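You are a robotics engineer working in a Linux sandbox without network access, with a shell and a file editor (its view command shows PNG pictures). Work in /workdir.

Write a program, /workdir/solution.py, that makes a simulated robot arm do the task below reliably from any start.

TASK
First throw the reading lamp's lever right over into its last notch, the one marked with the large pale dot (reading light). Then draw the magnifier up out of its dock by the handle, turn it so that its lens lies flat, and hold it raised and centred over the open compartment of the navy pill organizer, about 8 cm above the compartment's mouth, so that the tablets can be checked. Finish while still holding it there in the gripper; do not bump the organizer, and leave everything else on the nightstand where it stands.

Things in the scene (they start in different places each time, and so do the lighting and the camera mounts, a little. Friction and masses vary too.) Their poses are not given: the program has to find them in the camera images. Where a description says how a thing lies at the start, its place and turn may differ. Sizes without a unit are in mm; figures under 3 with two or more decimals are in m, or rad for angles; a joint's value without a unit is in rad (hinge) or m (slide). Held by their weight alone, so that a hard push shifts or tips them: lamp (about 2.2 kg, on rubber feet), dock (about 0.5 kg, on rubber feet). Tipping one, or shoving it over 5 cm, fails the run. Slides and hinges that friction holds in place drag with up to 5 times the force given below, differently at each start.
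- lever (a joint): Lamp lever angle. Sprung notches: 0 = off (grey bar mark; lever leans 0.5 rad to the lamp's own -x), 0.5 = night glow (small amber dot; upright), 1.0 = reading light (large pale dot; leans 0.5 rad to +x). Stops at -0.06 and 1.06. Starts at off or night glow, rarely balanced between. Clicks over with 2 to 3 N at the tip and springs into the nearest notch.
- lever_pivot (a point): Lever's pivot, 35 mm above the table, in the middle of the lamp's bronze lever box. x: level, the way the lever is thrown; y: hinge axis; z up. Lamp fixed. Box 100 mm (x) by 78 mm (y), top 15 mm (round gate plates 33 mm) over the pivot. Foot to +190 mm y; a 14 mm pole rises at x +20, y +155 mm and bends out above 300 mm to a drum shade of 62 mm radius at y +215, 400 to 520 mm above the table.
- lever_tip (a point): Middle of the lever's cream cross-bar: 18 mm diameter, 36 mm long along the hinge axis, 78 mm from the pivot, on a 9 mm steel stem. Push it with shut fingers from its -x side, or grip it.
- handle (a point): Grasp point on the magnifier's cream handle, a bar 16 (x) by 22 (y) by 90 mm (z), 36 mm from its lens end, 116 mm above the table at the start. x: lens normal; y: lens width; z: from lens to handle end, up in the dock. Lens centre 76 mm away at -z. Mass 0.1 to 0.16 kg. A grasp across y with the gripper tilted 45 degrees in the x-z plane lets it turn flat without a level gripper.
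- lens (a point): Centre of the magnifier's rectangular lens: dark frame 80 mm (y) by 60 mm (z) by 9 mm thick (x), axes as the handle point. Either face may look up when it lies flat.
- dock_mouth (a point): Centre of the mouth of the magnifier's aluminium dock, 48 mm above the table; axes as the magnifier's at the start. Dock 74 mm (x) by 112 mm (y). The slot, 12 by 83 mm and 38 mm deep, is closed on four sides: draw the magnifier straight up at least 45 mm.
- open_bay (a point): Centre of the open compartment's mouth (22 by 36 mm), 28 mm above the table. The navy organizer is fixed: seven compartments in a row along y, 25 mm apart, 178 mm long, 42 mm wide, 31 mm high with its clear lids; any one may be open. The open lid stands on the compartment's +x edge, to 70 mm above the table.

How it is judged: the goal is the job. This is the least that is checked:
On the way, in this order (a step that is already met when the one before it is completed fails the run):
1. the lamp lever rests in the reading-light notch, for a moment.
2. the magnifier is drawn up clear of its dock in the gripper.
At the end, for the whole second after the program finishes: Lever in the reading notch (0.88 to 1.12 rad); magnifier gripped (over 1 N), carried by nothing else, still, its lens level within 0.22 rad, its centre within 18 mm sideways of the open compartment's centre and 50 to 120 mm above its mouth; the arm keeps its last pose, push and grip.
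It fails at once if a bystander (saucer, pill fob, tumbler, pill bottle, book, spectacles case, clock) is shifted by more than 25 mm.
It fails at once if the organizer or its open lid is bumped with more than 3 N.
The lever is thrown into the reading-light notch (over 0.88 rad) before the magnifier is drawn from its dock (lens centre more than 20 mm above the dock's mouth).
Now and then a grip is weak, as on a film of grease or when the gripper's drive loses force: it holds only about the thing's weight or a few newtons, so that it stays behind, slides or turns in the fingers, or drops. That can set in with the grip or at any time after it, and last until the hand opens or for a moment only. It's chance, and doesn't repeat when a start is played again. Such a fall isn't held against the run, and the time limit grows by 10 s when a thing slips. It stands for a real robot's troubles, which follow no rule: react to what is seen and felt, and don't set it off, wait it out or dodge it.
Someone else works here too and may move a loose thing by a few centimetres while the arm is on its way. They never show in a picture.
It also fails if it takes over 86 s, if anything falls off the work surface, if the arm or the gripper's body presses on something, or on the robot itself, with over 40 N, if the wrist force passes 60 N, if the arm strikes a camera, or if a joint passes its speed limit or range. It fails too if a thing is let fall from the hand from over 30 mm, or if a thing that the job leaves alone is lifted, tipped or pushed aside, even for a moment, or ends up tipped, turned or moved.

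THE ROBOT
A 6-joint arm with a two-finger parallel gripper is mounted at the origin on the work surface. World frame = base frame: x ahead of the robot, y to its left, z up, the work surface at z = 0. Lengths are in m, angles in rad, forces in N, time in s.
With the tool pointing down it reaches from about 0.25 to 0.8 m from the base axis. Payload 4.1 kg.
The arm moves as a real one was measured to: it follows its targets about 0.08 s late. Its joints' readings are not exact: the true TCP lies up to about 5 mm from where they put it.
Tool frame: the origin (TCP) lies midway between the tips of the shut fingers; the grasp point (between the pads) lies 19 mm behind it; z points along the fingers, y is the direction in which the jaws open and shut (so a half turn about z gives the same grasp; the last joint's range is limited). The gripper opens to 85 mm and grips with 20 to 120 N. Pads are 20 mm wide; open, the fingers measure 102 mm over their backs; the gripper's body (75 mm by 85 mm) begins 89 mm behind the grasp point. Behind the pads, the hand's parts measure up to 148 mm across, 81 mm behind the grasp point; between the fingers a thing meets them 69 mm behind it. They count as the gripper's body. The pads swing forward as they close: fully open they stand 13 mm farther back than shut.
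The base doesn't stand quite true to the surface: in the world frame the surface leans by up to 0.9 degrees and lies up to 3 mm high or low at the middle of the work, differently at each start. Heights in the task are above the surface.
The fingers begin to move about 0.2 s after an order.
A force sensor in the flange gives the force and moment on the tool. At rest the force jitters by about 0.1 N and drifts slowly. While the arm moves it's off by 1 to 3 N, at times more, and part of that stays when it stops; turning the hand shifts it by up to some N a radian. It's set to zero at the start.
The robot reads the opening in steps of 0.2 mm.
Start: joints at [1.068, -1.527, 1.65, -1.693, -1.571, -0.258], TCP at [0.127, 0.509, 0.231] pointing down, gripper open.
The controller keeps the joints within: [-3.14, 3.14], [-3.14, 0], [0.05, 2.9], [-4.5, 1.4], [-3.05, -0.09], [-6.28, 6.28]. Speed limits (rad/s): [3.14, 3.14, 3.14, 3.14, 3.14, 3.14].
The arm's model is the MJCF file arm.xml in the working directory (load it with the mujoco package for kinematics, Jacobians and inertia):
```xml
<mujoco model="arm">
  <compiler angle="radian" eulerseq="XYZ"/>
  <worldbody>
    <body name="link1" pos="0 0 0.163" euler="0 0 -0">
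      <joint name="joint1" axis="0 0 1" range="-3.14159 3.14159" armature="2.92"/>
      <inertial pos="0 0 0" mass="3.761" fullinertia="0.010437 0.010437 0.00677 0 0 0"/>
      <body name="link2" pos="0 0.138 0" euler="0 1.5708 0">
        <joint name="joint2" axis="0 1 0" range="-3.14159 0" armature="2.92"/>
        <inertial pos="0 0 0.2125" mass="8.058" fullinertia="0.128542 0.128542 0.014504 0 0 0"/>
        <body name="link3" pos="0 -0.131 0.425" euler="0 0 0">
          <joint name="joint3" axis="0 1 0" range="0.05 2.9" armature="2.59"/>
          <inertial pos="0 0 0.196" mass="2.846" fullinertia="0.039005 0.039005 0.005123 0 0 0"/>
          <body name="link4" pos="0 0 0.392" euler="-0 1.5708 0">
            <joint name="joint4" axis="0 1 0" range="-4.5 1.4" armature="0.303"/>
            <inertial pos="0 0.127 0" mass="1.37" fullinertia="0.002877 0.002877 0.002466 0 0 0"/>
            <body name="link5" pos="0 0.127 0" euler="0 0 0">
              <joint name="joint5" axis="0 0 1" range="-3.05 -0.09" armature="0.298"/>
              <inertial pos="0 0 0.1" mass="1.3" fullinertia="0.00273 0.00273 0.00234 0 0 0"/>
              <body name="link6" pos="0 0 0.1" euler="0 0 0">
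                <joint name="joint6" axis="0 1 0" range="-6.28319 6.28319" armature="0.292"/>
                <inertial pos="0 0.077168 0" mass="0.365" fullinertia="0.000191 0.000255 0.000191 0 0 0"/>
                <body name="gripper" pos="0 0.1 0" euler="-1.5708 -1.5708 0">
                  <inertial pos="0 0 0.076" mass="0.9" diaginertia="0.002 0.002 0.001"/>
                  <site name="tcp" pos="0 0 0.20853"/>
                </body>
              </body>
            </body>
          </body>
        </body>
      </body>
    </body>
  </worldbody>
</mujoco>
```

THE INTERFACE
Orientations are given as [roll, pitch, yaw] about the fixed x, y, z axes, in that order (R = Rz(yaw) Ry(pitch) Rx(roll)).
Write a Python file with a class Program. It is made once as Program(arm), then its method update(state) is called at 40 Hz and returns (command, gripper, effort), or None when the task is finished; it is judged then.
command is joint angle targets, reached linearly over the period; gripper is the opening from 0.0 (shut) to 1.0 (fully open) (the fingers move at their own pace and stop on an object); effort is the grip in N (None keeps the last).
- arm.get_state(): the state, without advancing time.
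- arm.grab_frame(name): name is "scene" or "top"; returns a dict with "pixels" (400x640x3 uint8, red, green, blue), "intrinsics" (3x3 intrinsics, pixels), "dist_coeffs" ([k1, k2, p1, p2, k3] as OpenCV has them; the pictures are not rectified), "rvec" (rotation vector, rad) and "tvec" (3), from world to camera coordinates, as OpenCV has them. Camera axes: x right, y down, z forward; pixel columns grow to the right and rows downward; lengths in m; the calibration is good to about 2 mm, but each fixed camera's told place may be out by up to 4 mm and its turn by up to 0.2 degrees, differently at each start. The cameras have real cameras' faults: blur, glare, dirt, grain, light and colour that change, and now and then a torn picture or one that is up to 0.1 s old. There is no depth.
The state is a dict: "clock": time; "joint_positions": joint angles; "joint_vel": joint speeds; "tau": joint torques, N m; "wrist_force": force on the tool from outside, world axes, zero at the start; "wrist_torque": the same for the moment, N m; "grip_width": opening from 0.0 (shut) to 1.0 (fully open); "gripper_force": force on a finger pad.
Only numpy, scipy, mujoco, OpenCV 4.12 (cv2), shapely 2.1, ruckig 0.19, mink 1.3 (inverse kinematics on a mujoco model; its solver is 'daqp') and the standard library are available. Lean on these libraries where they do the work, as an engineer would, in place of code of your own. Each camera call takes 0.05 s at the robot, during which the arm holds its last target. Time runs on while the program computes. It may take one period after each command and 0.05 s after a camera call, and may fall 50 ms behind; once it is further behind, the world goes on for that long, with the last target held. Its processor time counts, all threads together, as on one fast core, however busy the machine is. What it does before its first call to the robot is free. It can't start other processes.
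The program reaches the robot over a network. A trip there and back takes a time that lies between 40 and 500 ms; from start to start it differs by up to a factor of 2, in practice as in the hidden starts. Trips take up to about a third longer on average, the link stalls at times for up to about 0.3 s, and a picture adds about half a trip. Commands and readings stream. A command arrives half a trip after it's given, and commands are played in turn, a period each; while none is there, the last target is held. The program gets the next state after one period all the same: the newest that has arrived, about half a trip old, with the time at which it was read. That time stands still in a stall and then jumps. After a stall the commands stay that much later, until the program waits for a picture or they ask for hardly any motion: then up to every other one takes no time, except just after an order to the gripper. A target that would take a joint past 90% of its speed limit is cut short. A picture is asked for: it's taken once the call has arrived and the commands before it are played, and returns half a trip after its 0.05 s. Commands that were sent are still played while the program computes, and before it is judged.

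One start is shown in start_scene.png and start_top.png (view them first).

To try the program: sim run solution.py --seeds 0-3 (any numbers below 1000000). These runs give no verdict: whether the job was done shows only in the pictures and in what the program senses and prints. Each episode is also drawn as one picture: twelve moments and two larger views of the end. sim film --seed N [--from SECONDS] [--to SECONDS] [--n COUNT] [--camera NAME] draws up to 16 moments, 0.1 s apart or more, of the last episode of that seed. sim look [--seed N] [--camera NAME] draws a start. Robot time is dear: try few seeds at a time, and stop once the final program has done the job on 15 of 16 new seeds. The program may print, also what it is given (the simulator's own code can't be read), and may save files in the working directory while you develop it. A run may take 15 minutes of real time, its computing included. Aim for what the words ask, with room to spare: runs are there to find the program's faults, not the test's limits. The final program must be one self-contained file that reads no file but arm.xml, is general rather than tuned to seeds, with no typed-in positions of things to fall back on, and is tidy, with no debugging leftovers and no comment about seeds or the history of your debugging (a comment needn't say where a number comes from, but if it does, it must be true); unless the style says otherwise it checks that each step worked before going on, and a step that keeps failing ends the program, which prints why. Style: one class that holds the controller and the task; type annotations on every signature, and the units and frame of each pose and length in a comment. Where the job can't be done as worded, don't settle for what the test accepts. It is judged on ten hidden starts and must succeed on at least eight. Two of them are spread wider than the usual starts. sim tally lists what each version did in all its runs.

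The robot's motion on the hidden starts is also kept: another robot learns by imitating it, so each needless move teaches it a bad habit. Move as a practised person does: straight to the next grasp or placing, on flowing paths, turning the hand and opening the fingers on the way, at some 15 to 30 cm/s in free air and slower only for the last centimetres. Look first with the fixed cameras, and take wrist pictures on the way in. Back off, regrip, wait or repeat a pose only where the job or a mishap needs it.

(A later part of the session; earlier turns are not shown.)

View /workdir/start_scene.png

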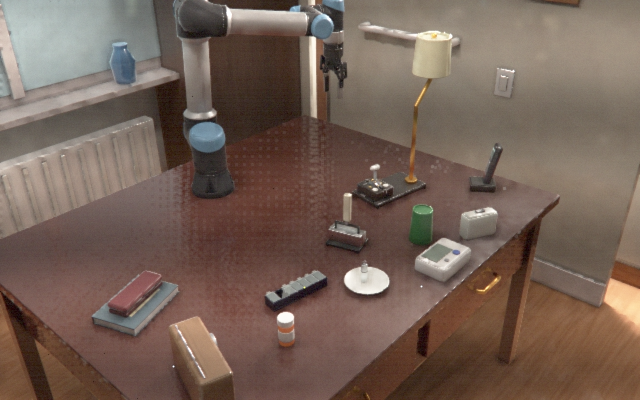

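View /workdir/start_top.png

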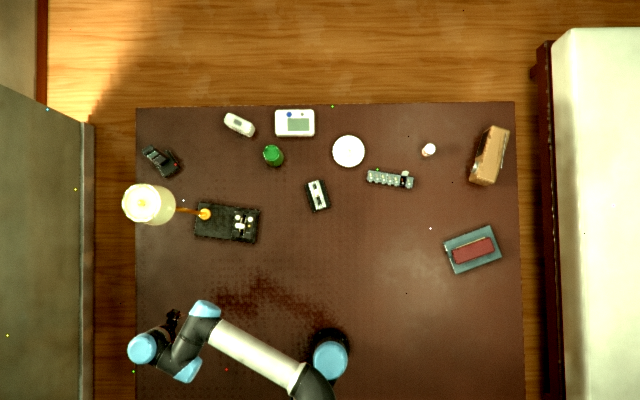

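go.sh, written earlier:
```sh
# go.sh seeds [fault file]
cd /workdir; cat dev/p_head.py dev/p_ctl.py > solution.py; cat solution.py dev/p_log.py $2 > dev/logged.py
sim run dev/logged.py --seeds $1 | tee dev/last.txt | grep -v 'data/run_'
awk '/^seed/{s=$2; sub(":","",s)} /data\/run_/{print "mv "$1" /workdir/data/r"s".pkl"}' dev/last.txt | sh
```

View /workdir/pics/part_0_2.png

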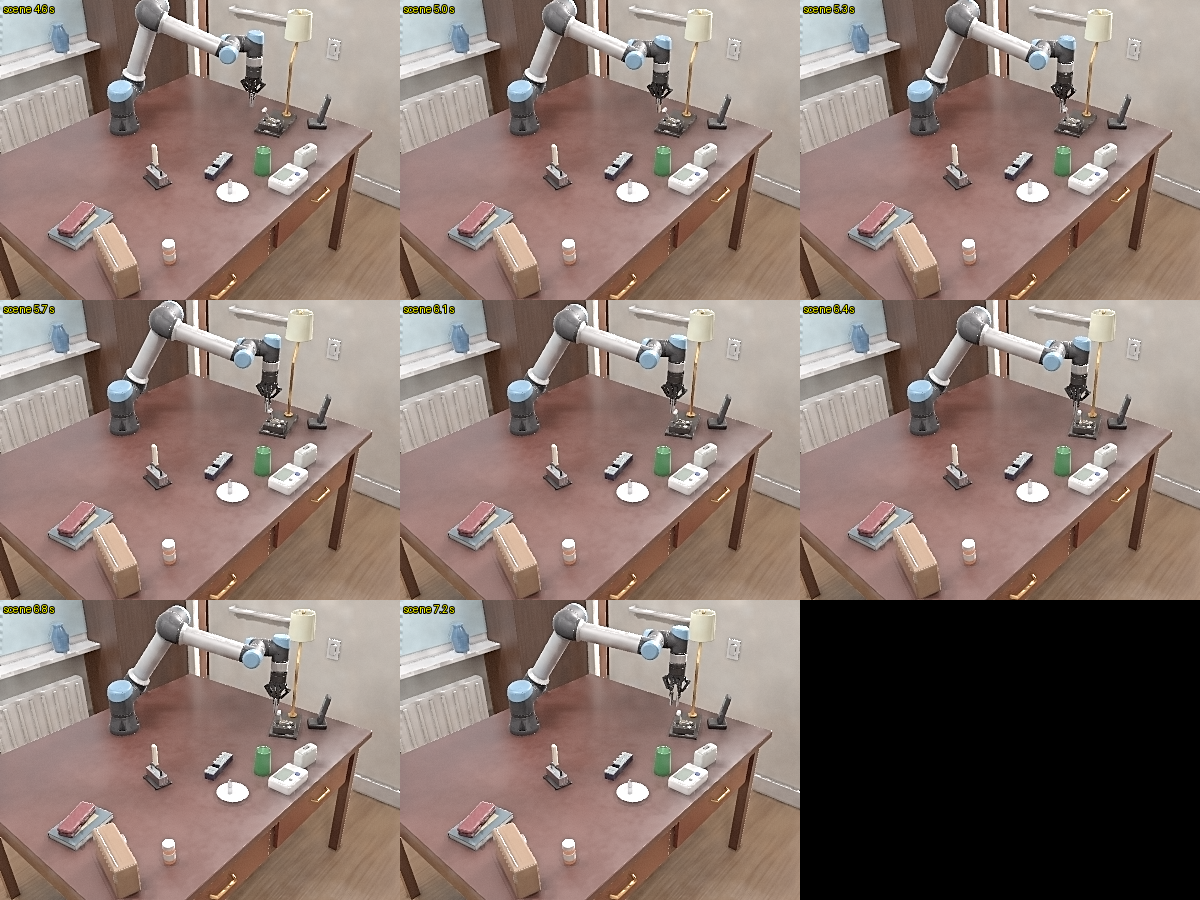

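```bash
cd /workdir; cat > dev/x_push.py <<'E'

_Q = Program
class Program(_Q):
    def run(self):
        self.joints = np.array(self.state["joint_positions"], float); self.tcp = self.forward(self.joints)
        self.survey()
        yield from self.glide([(self.pushing(self.lever,0.048,0),FAST,SHUT)])
        self.lamp = self.follow("lamp", self.look(["scene"])[0], LAMP + lever_at(self.lever), self.lamp, 0.35)
        legs = [(self.pushing(self.lever, 0.02, B0), V, SHUT)]
        legs += [(self.pushing(angle, 0, below), V, SHUT) for angle, below in PATH]
        yield from self.glide(legs)
        yield from self.glide([(self.moved((-0.03,0,0.06)),FAST,SHUT),(self.moved((-0.15,0,0.08)),FAST,SHUT)])
        self.lamp = self.follow("lamp", self.look(["scene"])[0], LAMP, self.lamp, 0.99)
        self.read_lever(self.look(),(0,.5,1))
E
(cat dev/x_push.py; echo "V=0.2; B0=0.026; PATH=((0.45,0.012),(0.94,0.014))") > dev/x1.py; sed -i 's/if score < 0.6 \* sure:/if score < min(0.6 * sure, 0.25):/' dev/p_ctl.py; sh dev/go.sh 2 dev/x1.py; cd dev; sed -i 's/^    lamp=\[x.*/    lamp=d["shots"][-3]["lamp"]/; s/if k%2: print/if 1: print/; s/\/\.2)/\/.29)/' push.py; python push.py 2
```

```text
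seed 2: ran (10.24 s, 1.36 s of it while the program computed)
  peaks (forces smoothed over 0.04 s; joint_speed as a share of its limit): {'wrist_N': 10.14, 'joint_speed': 0.25}; upsets: ['lamp was moved 19 mm at 2.8 s']
  printed:
      0.7 s      0.79 0.44 0.66 0.77 0.52
      0.7 s      lever [ 0.46 -0.04  0.08]
      0.7 s  lamp at [0.56  0.451 0.004 0.192], lever at 0.0 rad, dock at [ 4.580e-01 -2.000e-01  1.000e-03  1.354e+00], open compartment at [0.599 0.005]
      3.4 s      follow lamp 0.64 [ 0.0087 -0.0009  0.     -0.0006]
      3.8 s  the lamp stands 16 mm from where it was
      3.8 s      0.55 [0.5742 0.4434 0.0075 0.1866]
      7.1 s      follow lamp 0.50 [0.0005 0.0011 0.     0.009 ]
      7.5 s  the lamp stands 4 mm from where it was
      7.5 s      0.45 [0.5778 0.4408 0.0094 0.1962]
      8.8 s      lever [0.08 0.11 0.48]
seed 2 drawn, picture: /workdir/pics/film_25_2.png
1 run
2
  4.92 x -64.2 z 82.5  Fx(M) 0.1 F [-1.4 -0.1 -1.1]
  4.95 x -60.7 z 83.7  Fx(M) 0.0 F [-0.4  0.3 -1.3]
  4.97 x -57.2 z 85.0  Fx(M) 1.8 F [-2.3 -0.1 -1.5]
  5.00 x -53.8 z 86.5  Fx(M) 9.4 F [-10.6  -0.5   5.6]
  5.03 x -50.5 z 88.1  Fx(M) 11.3 F [-12.   -1.7   7.3]
  5.05 x -46.7 z 89.9  Fx(M) 4.3 F [-5.3  0.1  2.8]
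  5.08 x -42.9 z 91.5  Fx(M) 2.6 F [-2.2  0.4  2. ]
  5.09 x -40.4 z 92.6  Fx(M) 3.8 F [-3.8 -0.3  1.2]
  5.12 x -35.3 z 94.4  Fx(M) 1.8 F [-2.2 -0.3  0.8]
  5.15 x -31.5 z 95.6  Fx(M) 1.0 F [-2.  -0.   0.9]
  5.17 x -27.6 z 96.6  Fx(M) 0.3 F [-0.7 -0.2 -0. ]
  5.20 x -23.8 z 97.3  Fx(M) 1.1 F [-0.8  0.6 -0.7]
  5.22 x -20.1 z 97.7  Fx(M) 1.5 F [-1.5  0.6  0.8]
  5.25 x -16.5 z 97.9  Fx(M) 2.8 F [-2.   0.8  3. ]
  5.28 x -13.0 z 97.9  Fx(M) 5.7 F [-5.3  0.4  6.2]
  5.30 x -9.6 z 97.6  Fx(M) 2.0 F [-2.3  1.3  1.8]
  5.33 x -6.3 z 97.1  Fx(M) 1.4 F [-1.2  0.6  1.2]
  5.35 x -3.1 z 96.5  Fx(M) 2.1 F [-2.7  1.   1.4]
  5.38 x 0.0 z 95.8  Fx(M) 1.7 F [-2.2  2.2  1. ]
  5.40 x 2.9 z 95.1  Fx(M) 0.7 F [-0.8  1.4  1.2]
  5.42 x 5.6 z 94.3  Fx(M) 0.7 F [-0.8  1.4  0.7]
  5.45 x 8.1 z 93.6  Fx(M) 0.1 F [-0.2  0.5 -0.1]
  5.47 x 10.3 z 93.1  Fx(M) -0.4 F [ 0.7 -0.1 -0.3]
  5.50 x 12.1 z 92.5  Fx(M) 0.3 F [-1.   0.4  0. ]
  5.53 x 13.5 z 92.2  Fx(M) 1.1 F [-2.   0.9 -0.2]
  5.55 x 14.4 z 91.8  Fx(M) 1.0 F [-1.3  0.6 -0.2]
  5.58 x 15.1 z 91.5  Fx(M) 1.1 F [-1.3  1.2 -0. ]
  5.60 x 15.6 z 91.4  Fx(M) 1.2 F [-1.1  1.  -0.3]
  5.62 x 15.8 z 91.3  Fx(M) 1.2 F [-1.3  0.5 -0.3]
  5.65 x 16.0 z 91.2  Fx(M) 1.3 F [-1.3  0.6 -0.6]
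  5.67 x 16.0 z 91.3  Fx(M) 1.3 F [-1.4  0.4 -0.3]
  5.70 x 16.0 z 91.4  Fx(M) 1.0 F [-0.9  0.3 -0.1]
  5.72 x 15.9 z 91.6  Fx(M) 0.4 F [-0.2  0.2  0.1]
  5.75 x 15.7 z 92.0  Fx(M) -0.2 F [ 0.2 -0.1 -0.3]
  5.78 x 15.5 z 92.5  Fx(M) -0.2 F [ 0.4 -0.2  0. ]
  5.80 x 15.0 z 93.4  Fx(M) -0.2 F [ 0.7  0.2 -0.7]
  5.83 x 14.4 z 94.6  Fx(M) -0.2 F [ 0.7  0.1 -0.7]
  5.85 x 13.6 z 96.1  Fx(M) -0.2 F [ 0.3 -0.4 -1. ]
  5.88 x 12.6 z 98.2  Fx(M) -0.2 F [ 0.9 -0.9 -0.9]
  5.90 x 11.4 z 100.7  Fx(M) -0.2 F [ 0.8 -0.3 -1.1]
  5.92 x 10.0 z 103.5  Fx(M) -0.1 F [-0.3 -0.8 -0.6]
  5.95 x 8.4 z 106.7  Fx(M) -0.1 F [ 0.4  0.2 -1.8]
  5.97 x 6.8 z 110.2  Fx(M) -0.1 F [ 0.2  0.9 -1.2]
  6.00 x 5.0 z 113.9  Fx(M) -0.0 F [ 0.3 -0.1 -1. ]
```

```bash
cd /workdir/dev; cat > lv.py <<'E'
from common import *
from p_head import *
import sys
rows=[]
for s in sys.argv[1:]:
    d=pickle.load(open(f'/workdir/data/r{s}.pkl','rb')); row=[]
    for sh in d['shots']:
        if sh['held'] is not None or sh['tcp'][2,2]<-.9: continue
        for v in sh['views']:
            F=standing(sh['lamp']); c=project(v,(F@(0,0,.08,1))[None,:3])[0].astype(int)-(35,30); im=v['image'].copy()
            e=cv2.Canny(v['clear']*255,50,100)>0; im[e]=im[e]*.6+(0,100,0)
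            im=cv2.resize(im[c[1]:c[1]+60,c[0]:c[0]+70],None,fx=6,fy=6,interpolation=cv2.INTER_CUBIC)
            for a in (0,.5,1):
                for n,q in outlines(v,on_table(lever_at(a))(sh['lamp']))[1:]: cv2.polylines(im,[cv2.convexHull(((q-c+.5)*6).astype(np.int32))],True,(0,255,255))
            row.append(im)
    rows.append(np.hstack((row+[row[0]*0]*4)[:4]))
save('z',np.vstack(rows))
E
python lv.py 0 1 3
```

View /workdir/pics/z.png

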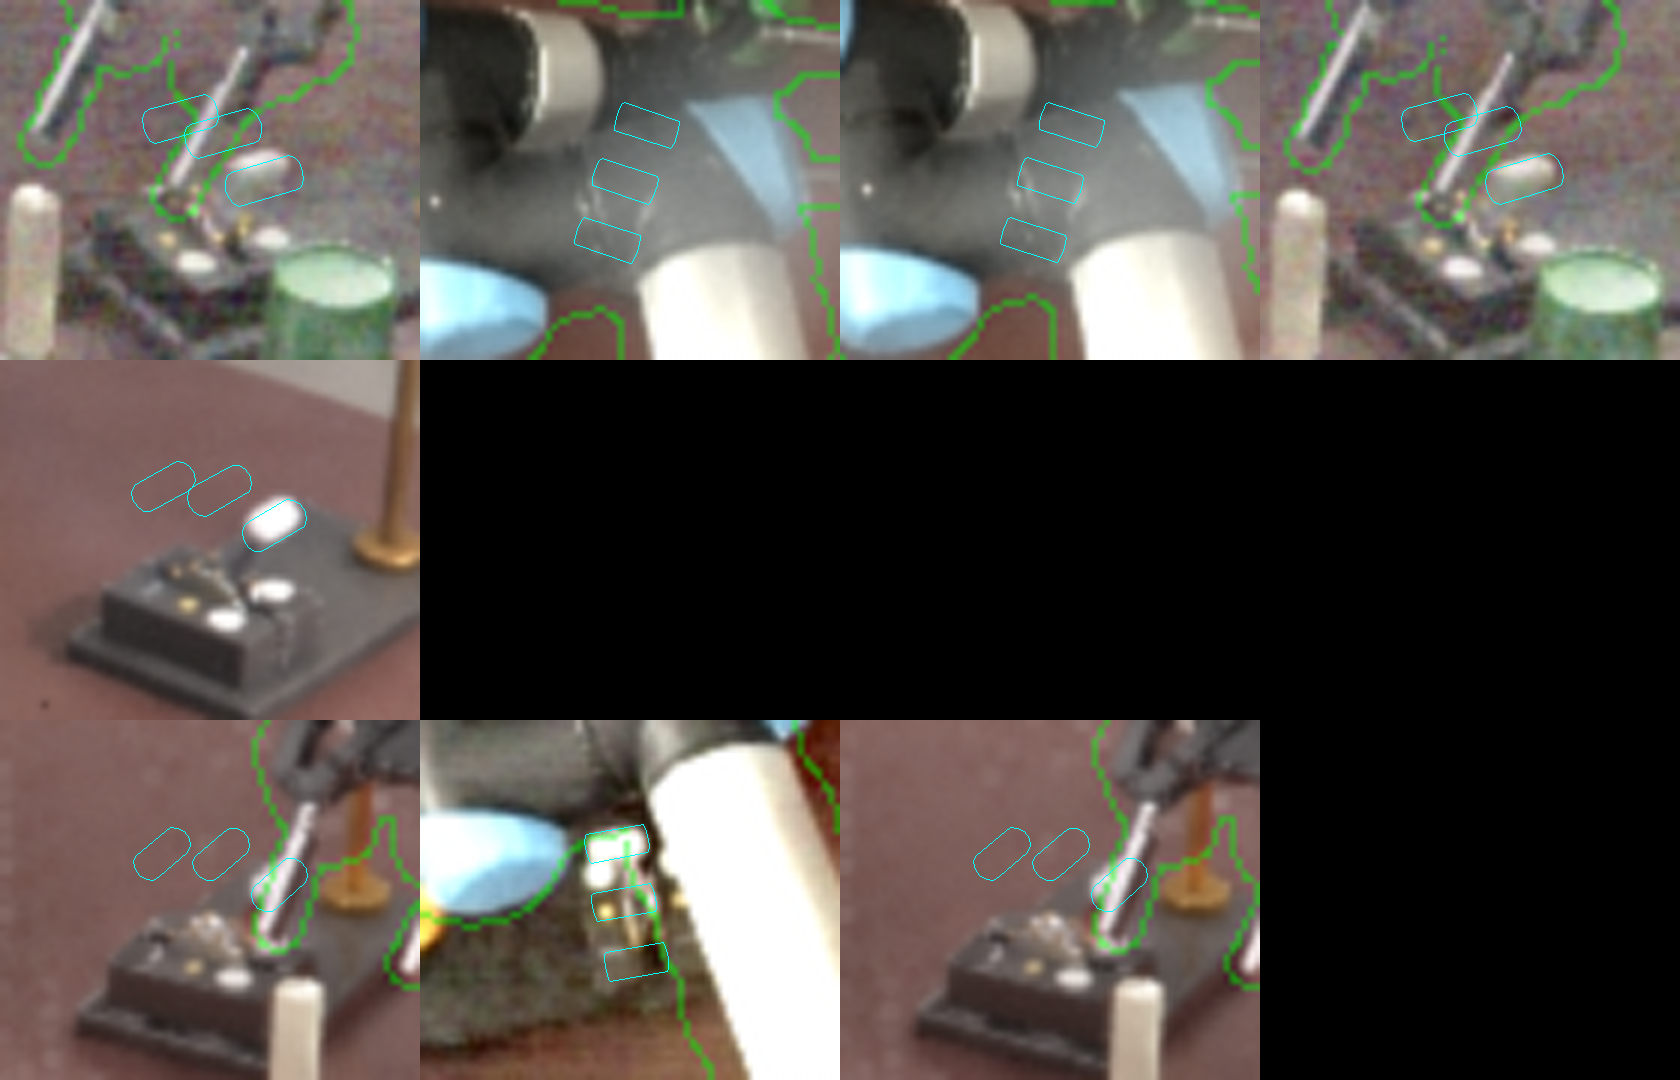

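```bash
cd /workdir; cat > dev/ed.py <<'E'
class F:
    def __init__(s,p): s.p='/workdir/dev/'+p; s.s=open(s.p).read()
    def rep(s,a,b):
        assert s.s.count(a)>=1,a
        s.s=s.s.replace(a,b)
    def span(s,a,b,t):
        i=s.s.index(a); j=s.s.index(b,i); s.s=s.s[:i]+t+s.s[j:]
    def save(s): open(s.p,'w').write(s.s)
E
cd dev; python - <<'E'
from ed import F
h=F('p_head.py')
h.rep("TOOL_LENGTH = 0.2  # m from the force sensor to the pads","TOOL_LENGTH = 0.29  # m from the pads to the point that the wrist torque is taken about")
h.rep("GRIP, LIGHT_GRIP","FLICK = 0.18  # m/s: brisk enough that the lever clicks over before the lamp can start to slide\nGRIP, LIGHT_GRIP")
h.rep("free air, near things, in contact, feeling","free air, near things, in contact, feeling out")
h.rep('''LEVER = rod("steel", (0, 0, 20), (0, 0, 72), 4.5) + rod("cream", (0, -18, 78), (0, 18, 78), 9, axis=1)''','''CROSS_BAR = rod("cream", (0, -18, 78), (0, 18, 78), 9, axis=1)''')
h.span("def lever_at","def organizer_with",'''def cross_bar_at(angle: float) -> list[Patch]:
    """The lever's cross-bar at its joint angle (rad), in the lamp's frame."""
    return placed(CROSS_BAR, pose(PIVOT_HEIGHT * UP, (0, angle - 0.5, 0)))


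''')
h.span("def locate(","    shape, results",'''def locate(views: list[View], patches: list[Patch], guesses: list[Array], sure: float, slack: float,
           rise: float) -> tuple[float, Array, list[View]]:
    """Refine guessed places until one's likeness passes `sure`: likeness, place and corrected views.

    The calibration may be out by `slack` pixels and the table's height by `rise` m.
    """
''')
h.rep("(0.05, 0.05, 0.003, 1), slack)","(0.05, 0.05, rise, 1), slack)")
h.s+='''

def displacement(before: View, now: View, patches: list[Patch], height: float) -> tuple[float, Array]:
    """How well a thing matches between two views of one camera, and how far it has gone (m, world x, y).

    `patches` (world frame) are where it was, and its middle is at z = `height` (m).
    """
    reach = 22  # pixels
    polygons = outlines(before, patches)
    first, last = window_round(before, polygons)
    mask = cv2.dilate((render_nominal(polygons, first, last)[..., 3] > 0.3).astype(np.uint8), np.ones((3, 3), np.uint8))
    size = tuple(last - first + 2 * reach)
    crop = np.c_[np.eye(2), reach - first]
    details = []
    for view in (before, now):
        brightness = features(cv2.warpAffine(view["image"], crop, size, borderMode=cv2.BORDER_REPLICATE))[0]
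        detail = cv2.GaussianBlur(brightness, (0, 0), 0.7) - cv2.GaussianBlur(brightness, (0, 0), 3)
        details.append(detail * cv2.warpAffine(view["clear"], crop, size))
    scores = cv2.matchTemplate(details[1], details[0][reach:-reach, reach:-reach], cv2.TM_CCORR_NORMED, mask=mask)
    _, best, _, peak = cv2.minMaxLoc(np.nan_to_num(scores, posinf=0, neginf=0))
    middle = np.r_[np.vstack([corners for _, corners, _ in patches])[:, :2].mean(0), height]
    pixels = project(now, middle + 0.01 * np.eye(4, 3, k=-1))
    return best, 0.01 * np.linalg.solve((pixels[1:3] - pixels[0]).T, np.array(peak) - reach)
'''
h.save()
c=F('p_ctl.py')
c.rep("count), 0.5, 1.2)","count), 0.5, 1.2, 0.003)"); c.rep("count), 0.38, 0.5)","count), 0.38, 0.5, 0.003)"); c.rep("count), 0.6, 0.5)","count), 0.6, 0.5, 0.003)")
c.rep("[self.dock], 1.0, 0.4)","[self.dock], 1.0, 0.4, 1e-4)"); c.rep("[dock], 1.0, 0.4)","[dock], 1.0, 0.4, 1e-4)")
c.rep('''        self.bay = bays[-1][1]
''','''        self.last_seen = {"lamp": views[1], "dock": views[1]}
        self.bay = bays[-1][1]
''')
c.rep('''        self.lamp, self.dock, self.organizer =''','''        self.last_seen: dict[str, View] = {}  # the scene view in which a loose thing was last placed
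        self.lamp, self.dock, self.organizer =''')
c.rep('''        self.joints = np.zeros(6)''','''        self.history: deque[dict[str, Any]] = deque(maxlen=400)  # the latest states
        self.joints = np.zeros(6)''')
c.rep('''        self.state = state
''','''        self.state = state
        self.history.append(state)
''')
h=F('p_head.py'); h.rep("import os\n","from collections import deque\n"); h.save()
c.span("    def read_lever","    def see_in_hand",'''    def read_lever(self, views: list[View], angles: Vector) -> tuple[float, float]:
        """The likeness and the angle (rad) of the likeliest of the lever's `angles`."""
        nudges = ((0, 0), (1.5, 0), (-1.5, 0), (0, 1.5), (0, -1.5))  # pixels
        scores = [(max(likeness([shifted(view, np.array(nudge)) for view in views], on_table(cross_bar_at(angle))(self.lamp))
                       for nudge in nudges), angle) for angle in angles]
        self.debug(f"lever {np.round(scores, 2)[:, 0]}")
        return max(scores)

    def follow(self, name: str, scene: View, patches: list[Patch], place: Array) -> Array:
        """The place of a loose thing, found afresh with both cameras if the scene view shows it moved."""
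        match, offset = displacement(self.last_seen[name], scene, on_table(patches)(place), place[2] + 0.04)
        self.debug(f"follow {name} {match:.2f} {offset.round(4)}")
        if match > 0.45 and np.linalg.norm(offset) < 0.002:
            return place
        views = self.look(["top"]) + [scene]
        area, yaws = place[:2] + [[-0.3], [0.3]], place[3] + np.radians(np.arange(-30, 31, 10))
        guesses = [guess + (0, 0, place[2], 0) for guess in search(views[0], patches, 0.04, area, yaws, 3)
                   if np.linalg.norm(guess[:2] - place[:2]) < 0.1]
        score, seen, _ = locate(views, patches, guesses + [place, place + (*offset, 0, 0)], 0.42, 0.4, 1e-4)
        if score < 0.22:
            self.note(f"the {name} is hard to see; taking it to be where it was")
            return place
        self.note(f"the {name} stands {1000 * np.linalg.norm(seen[:2] - place[:2]):.0f} mm from where it was")
        self.debug(f"{score:.2f} {seen.round(4)}")
        self.last_seen[name] = scene
        return seen

''')
c.span("    def pushing","    # ------------------------------------------------------------ the magnifier",'''    def pushing(self, x: float, lift: float = 0.0) -> Array:
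        """TCP pose (world frame) of the shut fingers at `x` (m, lamp frame), `lift` m over the push's path.

        The path is a parabola that climbs a little faster than the cross-bar, so that friction helps.
        """
        z = PUSH_APEX - (x + LEVER_GAP) ** 2 / (2 * PUSH_RADIUS) + lift
        return self.nearer_grip(standing(self.lamp) @ pose((x, 0, z), np.pi * np.sqrt([0.5, 0.5, 0])))

    def felt_click(self) -> bool:
        """Whether the fingers were lately pushed back on their way from the middle notch to the last."""
        to_lamp = np.linalg.inv(standing(self.lamp))
        for state in self.history:
            x, y, z, _ = to_lamp @ self.forward(state["joint_positions"])[:, 3]
            force = to_lamp[1, :3] @ state["wrist_torque"] / TOOL_LENGTH  # N; steadier than the force reading
            if abs(x + 0.008) < 0.014 and abs(y) < 0.02 and z < PUSH_APEX + 0.006 and force > 1.3:
                return True
        return False

    def throw_lever(self) -> Steps:
        """Throw the lever into its last notch, and end with the open hand standing off from the handle."""
        for _ in range(TRIES):
            entry, finish = LEVER_LENGTH * np.sin(np.array([self.lever, 0.91]) - 0.5) - (LEVER_GAP + 0.016, LEVER_GAP)
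            back = pose(-0.032 * standing(self.lamp)[:3, 0])
            poised, over = back @ self.pushing(entry), back @ back @ self.pushing(entry, 0.09)
            ways = [[]] + [way[:-1] for way in self.ways(self.tcp, poised)[1:]] + self.ways(self.tcp, over)
            yield from self.travel(self.best_route([way + [poised] for way in ways], SHUT), SHUT, SHUT)

            self.lamp = self.follow("lamp", self.look(["scene"])[0], LAMP, self.lamp)
            self.history.clear()
            legs = [(self.pushing(entry), FLICK, SHUT), (self.pushing(finish), FLICK, SHUT)]
            yield from self.glide(legs, self.bump_guard(2 * BUMP), arch=(finish - entry) ** 2 / (8 * PUSH_RADIUS))
            self.lever = 1.0
            yield from self.approach(self.moved(0.055 * UP - 0.015 * standing(self.lamp)[:3, 0]))

            scene, felt = self.look(["scene"])[0], self.felt_click()
            score, self.lever = self.read_lever([scene], (0.0, 0.5, 1.0))
            if score < 0.4 or self.lever < 1 or not felt:
                self.lamp = self.follow("lamp", scene, LAMP, self.lamp)
                score, self.lever = self.read_lever([scene], (0.0, 0.5, 1.0))
            if score < 0.4:
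                self.note("the cross-bar is not to be seen in any notch; going by feel")
                self.lever = 1.0 if felt else 0.0
            self.debug(f"felt {felt}")
            if self.lever == 1:
                self.note("the lever is in the reading notch")
                self.dock = self.follow("dock", scene, FULL_DOCK, self.dock)
                return
            self.note("the lever has not gone over")
        raise RuntimeError("the lever will not stay in the reading notch")

''')
h=F('p_head.py'); h.rep("HANDLE_HEIGHT = 0.116","PUSH_APEX, PUSH_RADIUS = 0.101, 0.053  # m: the fingertips' path, its top above the table and its radius there\nHANDLE_HEIGHT = 0.116"); h.save()
c.rep('''stop: Callable[[], bool] | None = None) -> Steps:
        """Move along straight legs with blended corners; return False if `stop` ended the move early."""''','''stop: Callable[[], bool] | None = None, arch: float = 0.0) -> Steps:
        """Move along straight legs with blended corners, the last one arched upwards by `arch` m.

        Returns False if `stop` ended the move early.
        """''')
c.rep("plan.append((begin, profile, shift / length, turn / length, opening))","plan.append((begin, profile, length, shift, turn, opening))")
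c.span("            rate -= 0.2","            joints = self.inverse(tcp, self.joints)",'''            rate -= 0.25 * stopping
            clock += PERIOD * rate
            tcp = start.copy()
            for begin, profile, length, shift, turn, opening in plan:
                share = profile.at_time(np.clip(clock - begin, 0, profile.duration))[0][0] / length
                tcp[:3, :3] = pose(rotvec=share * turn)[:3, :3] @ tcp[:3, :3]
                tcp[:3, 3] += share * shift
                if clock > begin and not stopping:
                    self.opening = opening
            tcp[2, 3] += 4 * arch * share * (1 - share)
''')
c.rep('''    def wait_for(''','''    def travel(self, route: list[Array], first_opening: float, opening: float) -> Steps:
        """Move through free air along TCP poses (world frame); after a bump, go on higher up.

        The fingers stand at `first_opening` (m) on the first leg and at `opening` (m) after it.
        """
        legs = [(route[0], FAST, first_opening)] + [(each, FAST, opening) for each in route[1:]]
        if (yield from self.glide(legs, self.bump_guard(1.5 * BUMP))):
            return
        self.note("bumped into something; backing off")
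        earlier = self.forward(self.history[max(0, len(self.history) - 12)]["joint_positions"])
        yield from self.glide([(pose(0.03 * UP) @ earlier, NEAR, self.opening)])
        legs = [(pose(0.06 * UP) @ route[-1], NEAR, opening), (route[-1], SLOW, opening)]
        if not (yield from self.glide(legs, self.bump_guard(1.5 * BUMP))):
            raise RuntimeError("something is in the arm's way")

    def wait_for(''')
c.span("        legs = [(route[0], FAST, self.opening)]","    def grasp(self)",'''        yield from self.travel(route, self.opening, opening)

''')
c.rep("yield from self.glide([(each, FAST, self.opening) for each in route], self.bump_guard(1.5 * BUMP))","yield from self.travel(route, self.opening, self.opening)")
# plan the carry while the fingers close
c.rep('''"""Close in on the handle and grip it; return whether the grip is firm."""''','''"""Close in on the handle and grip it; return the route for carrying it, or None without a firm grip."""''')
c.rep('''                yield from self.glide([(standoff, NEAR, opening)])
                return False
        else:''','''                yield from self.glide([(standoff, NEAR, opening)])
                return None
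        else:''')
c.span("        for _ in range(2):\n            self.opening = SHUT","    def over_bay",'''        held = np.linalg.inv(self.tcp) @ self.resting()
        held[1, 3] = 0.0  # the fingers centre it
        for _ in range(2):
            self.opening, self.held = SHUT, held
            yield self.command()
            route = self.carry_route([self.moved(DRAW * UP)], self.over_bay(HOLD_HEIGHT))  # while the fingers close
            yield from self.wait_for(lambda: self.firm() or self.width() < 0.008, 1.2)
            if self.firm():
                return route
            missed = not self.holding()
            self.note("the fingers missed the handle" if missed else "the grip is weak")
            yield from self.release(opening)
            if missed:
                break
        yield from self.glide([(standoff, NEAR, opening)])
        return None

''')
c.rep('''    def carry(self) -> Steps:
        """Draw the magnifier up and bring it level over the organizer; return whether the grip held."""
        start = self.tcp
        *_, lifted, poised = self.carry_route([self.moved(DRAW * UP)], self.over_bay(HOLD_HEIGHT))
        bumped = self.bump_guard(2 * BUMP)''','''    def carry(self, lifted: Array, poised: Array) -> Steps:
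        """Draw the magnifier up and over, by two TCP poses (world frame); return whether the grip held."""
        start, bumped = self.tcp, self.bump_guard(2 * BUMP)''')
c.rep('''            if (yield from self.grasp()):
                seated = self.held
                if (yield from self.carry()) and''','''            route = yield from self.grasp()
            if route is not None:
                seated = self.held
                if (yield from self.carry(*route)) and''')
c.span("    def see_in_hand","            expected =",'''    def see_in_hand(self, glance: bool = False) -> float | None:
        """Update the magnifier's pose in the fingers; return how far it has turned (rad), None if unseen.

        With `glance`, the scene camera alone will do if it shows that nothing has slipped.
        """
        for cameras, frames in [(["scene"], 1)] * glance + [(CAMERAS, 1), (CAMERAS, 2)]:
            views = self.look(cameras, frames)
''')
c.rep('''            if score < 0.5:
                droop''','''            if len(views) == 1 and (score < 0.5 or abs(slip[3]) > 0.08 or np.linalg.norm(slip[:3]) > 0.008):
                continue
            if score < 0.5:
                droop''')
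c.rep('''        for _ in range(TRIES):
            turn = self.see_in_hand() if''','''        for attempt in range(TRIES):
            turn = self.see_in_hand(glance=attempt == 0) if''')
c.save()
E
cd ..; sh dev/go.sh 0-5
```

```text
seed 0: ran (14.62 s, 1.18 s of it while the program computed)
  peaks (forces smoothed over 0.04 s; joint_speed as a share of its limit): {'wrist_N': 8.65, 'joint_speed': 0.49}
  printed:
      0.5 s      0.58 0.37 0.58 0.71 0.48
      0.5 s      lever [0.31 0.48 0.24]
      0.5 s  lamp at [ 0.631  0.24   0.003 -0.326], lever at 0.25 rad, dock at [ 0.663  0.044  0.002 -1.537], open compartment at [ 0.476 -0.125]
      0.5 s      costs [1.6 1.6 1.9 2.3 1.8 1.7 1.7 2.  2.4 1.9]
      4.2 s      follow lamp 0.95 [ 0. -0.]
      5.1 s      costs [ 2.9  2.1 24.3 24.4  1.9  1.3  1.5  1.4  1.9  1.6]
      6.9 s      lever [ 0.01 -0.08  0.26]
      6.9 s      follow lamp 0.91 [ 0. -0.]
      6.9 s      lever [ 0.01 -0.08  0.26]
      6.9 s  the cross-bar is not to be seen in any notch; going by feel
      6.9 s      felt True
      6.9 s  the lever is in the reading notch
      6.9 s      follow dock 0.97 [ 0. -0.]
      8.0 s      costs [ 3.8  3.9  3.   3.9 27.5  6.   4.1  3.7  3.4  3.1  3.2  3.7  4.4  3.6]
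     11.6 s      in hand 0.58 [ 0.001 -0.001  0.004  0.018]
     13.1 s      in hand 0.55 [-0.     0.     0.001  0.003]
     13.1 s  the lens is level within 0.00 rad and [1. 0. 1.] mm from its place
     13.1 s  done
seed 1: ran (15.94 s, 1.29 s of it while the program computed)
  peaks (forces smoothed over 0.04 s; joint_speed as a share of its limit): {'wrist_N': 7.57, 'joint_speed': 0.45}
  printed:
      0.6 s      0.67 0.61 0.54 0.67 0.45
      0.6 s      lever [ 0.72  0.18 -0.09]
      0.6 s  lamp at [ 0.559  0.394 -0.001 -0.005], lever at 0.0 rad, dock at [ 0.579 -0.245 -0.002  1.404], open compartment at [ 0.469 -0.105]
      0.6 s      costs [1.6 1.6 1.9 2.3 1.9 1.7 1.8 2.  2.4 2. ]
      3.6 s      follow lamp 1.00 [ 0. -0.]
      4.7 s      costs [ 1.5  1.6  1.7  2.   1.8  4.7  4.5 25.8 26.5  4.7]
      8.1 s      lever [0.07 0.19 0.7 ]
      8.1 s      felt True
      8.1 s  the lever is in the reading notch
      8.1 s      follow dock 1.00 [ 0. -0.]
      9.1 s      costs [ 3.2  3.8  2.9  3.5  3.6  inf 26.4  3.3  2.9  2.6  2.3  2.5  3.3  4.
      3.3]
     12.1 s      in hand 0.42 [-0.003 -0.002  0.004  0.037]
     12.7 s      in hand 0.58 [-0.005  0.003 -0.     0.037]
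     14.3 s      in hand 0.67 [-0.002  0.001 -0.    -0.003]
     14.3 s  the lens is level within 0.00 rad and [-1.  0. -2.] mm from its place
     14.3 s  done
seed 2: ran (34.36 s, 2.09 s of it while the program computed)
  peaks (forces smoothed over 0.04 s; joint_speed as a share of its limit): {'wrist_N': 5.77, 'joint_speed': 0.46}; upsets: ['lamp was moved 19 mm at 2.7 s']
  printed:
      0.7 s      0.79 0.44 0.66 0.77 0.52
      0.7 s      lever [ 0.64 -0.02  0.14]
      0.7 s  lamp at [0.56  0.451 0.004 0.192], lever at 0.0 rad, dock at [ 4.580e-01 -2.000e-01  1.000e-03  1.354e+00], open compartment at [0.599 0.005]
      0.7 s      costs [1.4 1.4 1.6 2.  1.6 1.5 1.5 1.7 2.2 1.7]
      3.3 s      follow lamp 0.74 [ 0.0206 -0.0124]
      3.7 s  the lamp stands 11 mm from where it was
      3.7 s      0.39 [0.5711 0.4487 0.0043 0.1906]
      5.3 s      costs [ 1.8  1.9  2.   2.2  2.1  4.4  4.2  5.4 26.4  4.4]
      8.8 s      lever [0.33 0.07 0.73]
      8.8 s      felt True
      8.8 s  the lever is in the reading notch
      8.8 s      follow dock 0.99 [ 0. -0.]
      9.8 s      costs [inf inf 4.7 3.3 3.3 2.9 3.  2.6 2.4 2.2 2.2 3.1 4.3 5.7 inf]
     11.6 s  the magnifier has slipped or caught on something
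     11.6 s  laying the magnifier down at [ 0.3  -0.36] to grip it afresh
     11.6 s      costs [ 3.8  2.8  2.3  3.3  inf 27.5  3.8  3.1  2.9  2.6  2.5  2.5  2.6  3.3
      3.8  4.5]
     14.9 s      in hand 0.66 [-0.     0.002  0.003  0.014]
     17.4 s      costs [3.4 2.8 2.3 1.9 1.8 3.  2.3 2.5 1.7 1.4]
     21.1 s      docked -0.08 [ 4.600e-01 -2.010e-01  1.000e-03  1.352e+00]
     21.1 s      loose [0.18, 0.46, 0.73] [ 0.325 -0.332 -0.001  0.687  0.063  0.004]
     21.1 s  the magnifier lies at [ 0.325 -0.332  0.007]
     21.1 s      costs [1.4 1.4 1.7 2.2 1.7]
     26.4 s      costs [4.7 4.1 4.1 3.6 3.7 3.3 3.3 3.2 3.6 inf 4.3 4.4 5.2 5.6 5.1]
     30.2 s      in hand 0.71 [-0.002 -0.003  0.006 -0.139]
     30.9 s      in hand 0.54 [-0.006 -0.    -0.008 -0.054]
     32.7 s      in hand 0.62 [-0.002 -0.001 -0.    -0.07 ]
     32.7 s  the lens is level within 0.00 rad and [ 1.  0. -0.] mm from its place
     32.7 s  done
seed 3: ran (13.83 s, 0.91 s of it while the program computed)
  peaks (forces smoothed over 0.04 s; joint_speed as a share of its limit): {'wrist_N': 5.52, 'joint_speed': 0.55}; upsets: ['lamp was moved 25 mm at 1.8 s']
  printed:
      0.4 s      0.78 0.53 0.69 0.80 0.56
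      0.4 s      lever [ 0.69 -0.02  0.04]
      0.4 s  lamp at [ 0.45   0.322 -0.001  0.202], lever at 0.0 rad, dock at [ 0.627  0.16  -0.    -1.356], open compartment at [ 0.404 -0.26 ]
      0.4 s      costs [1.8 1.8 2.  2.4 2.1 2.  2.1 2.2 2.6 2.3]
      3.0 s      follow lamp 0.75 [-0.0109  0.0199]
      3.2 s  the lamp stands 25 mm from where it was
      3.2 s      0.57 [ 0.4368  0.3433 -0.001   0.1996]
      4.4 s      costs [24.4  3.2 24.2  4.1  2.6  1.2  1.3  1.3  1.5  1.4]
      6.3 s      lever [0.   0.12 0.71]
      6.3 s      felt True
      6.3 s  the lever is in the reading notch
      6.3 s      follow dock 0.97 [ 0. -0.]
      7.4 s      costs [ 4.8  4.   3.1  2.9  inf 28.   5.1  4.8  4.4  4.2  4.   3.9  4.6  5.2
      4.6]
     10.9 s      in hand 0.58 [-0.    -0.     0.003  0.027]
     12.3 s      in hand 0.67 [-0.001 -0.001 -0.001  0.007]
     12.3 s  the lens is level within 0.00 rad and [ 1. -2.  1.] mm from its place
     12.3 s  done
seed 4: ran (13.17 s, 0.67 s of it while the program computed)
  peaks (forces smoothed over 0.04 s; joint_speed as a share of its limit): {'wrist_N': 7.62, 'joint_speed': 0.6}
  printed:
      0.5 s      0.76 0.51 0.68 0.80 0.56
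      0.5 s      lever [0.24 0.31 0.55]
      0.5 s  lamp at [ 0.458  0.308  0.002 -0.002], lever at 0.5 rad, dock at [5.740e-01 1.610e-01 1.000e-03 1.448e+00], open compartment at [ 0.583 -0.284]
      0.5 s      costs [1.3 1.3 1.5 1.9 1.6 1.5 1.5 1.7 2.1 1.8]
      3.0 s      follow lamp 0.97 [ 0. -0.]
      3.9 s      costs [ 1.5  1.5  1.6  1.9  1.6 24.1  2.5  3.1  2.5  1.9]
      5.6 s      lever [0.15 0.25 0.4 ]
      5.6 s      follow lamp 0.91 [ 0. -0.]
      5.6 s      lever [0.15 0.25 0.4 ]
      5.6 s  the cross-bar is not to be seen in any notch; going by feel
      5.6 s      felt True
      5.6 s  the lever is in the reading notch
      5.6 s      follow dock 0.99 [ 0. -0.]
      6.7 s      costs [inf inf 3.5 3.7 3.9 4.2 4.1 3.8 3.8 3.8 4.1 6.  inf inf inf]
     10.2 s      in hand 0.61 [-0.001  0.001  0.    -0.006]
     11.7 s      in hand 0.66 [-0.002 -0.002 -0.    -0.023]
     11.7 s  the lens is level within 0.00 rad and [-2.  2. -2.] mm from its place
     11.7 s  done
seed 5: ran (13.72 s, 0.81 s of it while the program computed)
  peaks (forces smoothed over 0.04 s; joint_speed as a share of its limit): {'wrist_N': 5.23, 'joint_speed': 0.41}
  printed:
      0.4 s      0.78 0.50 0.64 0.72 0.53
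      0.4 s      lever [ 0.5   0.17 -0.01]
      0.4 s  lamp at [ 0.655  0.274  0.002 -0.202], lever at 0.0 rad, dock at [ 0.514  0.06  -0.     1.173], open compartment at [ 0.476 -0.321]
      0.4 s      costs [1.8 1.8 2.1 2.6 2.1 2.  2.  2.2 2.7 2.2]
      3.6 s      follow lamp 0.97 [ 0. -0.]
      4.7 s      costs [ 0.8  0.9  1.1  1.6  1.1  3.6  3.1  4.  25.1  2.4]
      6.6 s      lever [0.15 0.14 0.67]
      6.6 s      felt True
      6.6 s  the lever is in the reading notch
      6.6 s      follow dock 0.91 [ 0. -0.]
      7.6 s      costs [5.4 4.3 3.9 4.2 4.5 4.2 4.1 3.9 3.9 4.  4.2 6.2 inf inf]
     10.8 s      in hand 0.52 [-0.001 -0.001  0.005 -0.014]
     12.2 s      in hand 0.66 [-0.     0.001  0.001 -0.001]
     12.2 s  the lens is level within 0.00 rad and [-2.  1. -1.] mm from its place
     12.2 s  done
seed 0 drawn, picture: /workdir/pics/film_31_0.png
seed 1 drawn, picture: /workdir/pics/film_31_1.png
seed 2 drawn, picture: /workdir/pics/film_31_2.png
seed 3 drawn, picture: /workdir/pics/film_31_3.png
seed 4 drawn, picture: /workdir/pics/film_31_4.png
seed 5 drawn, picture: /workdir/pics/film_31_5.png
6 run
```

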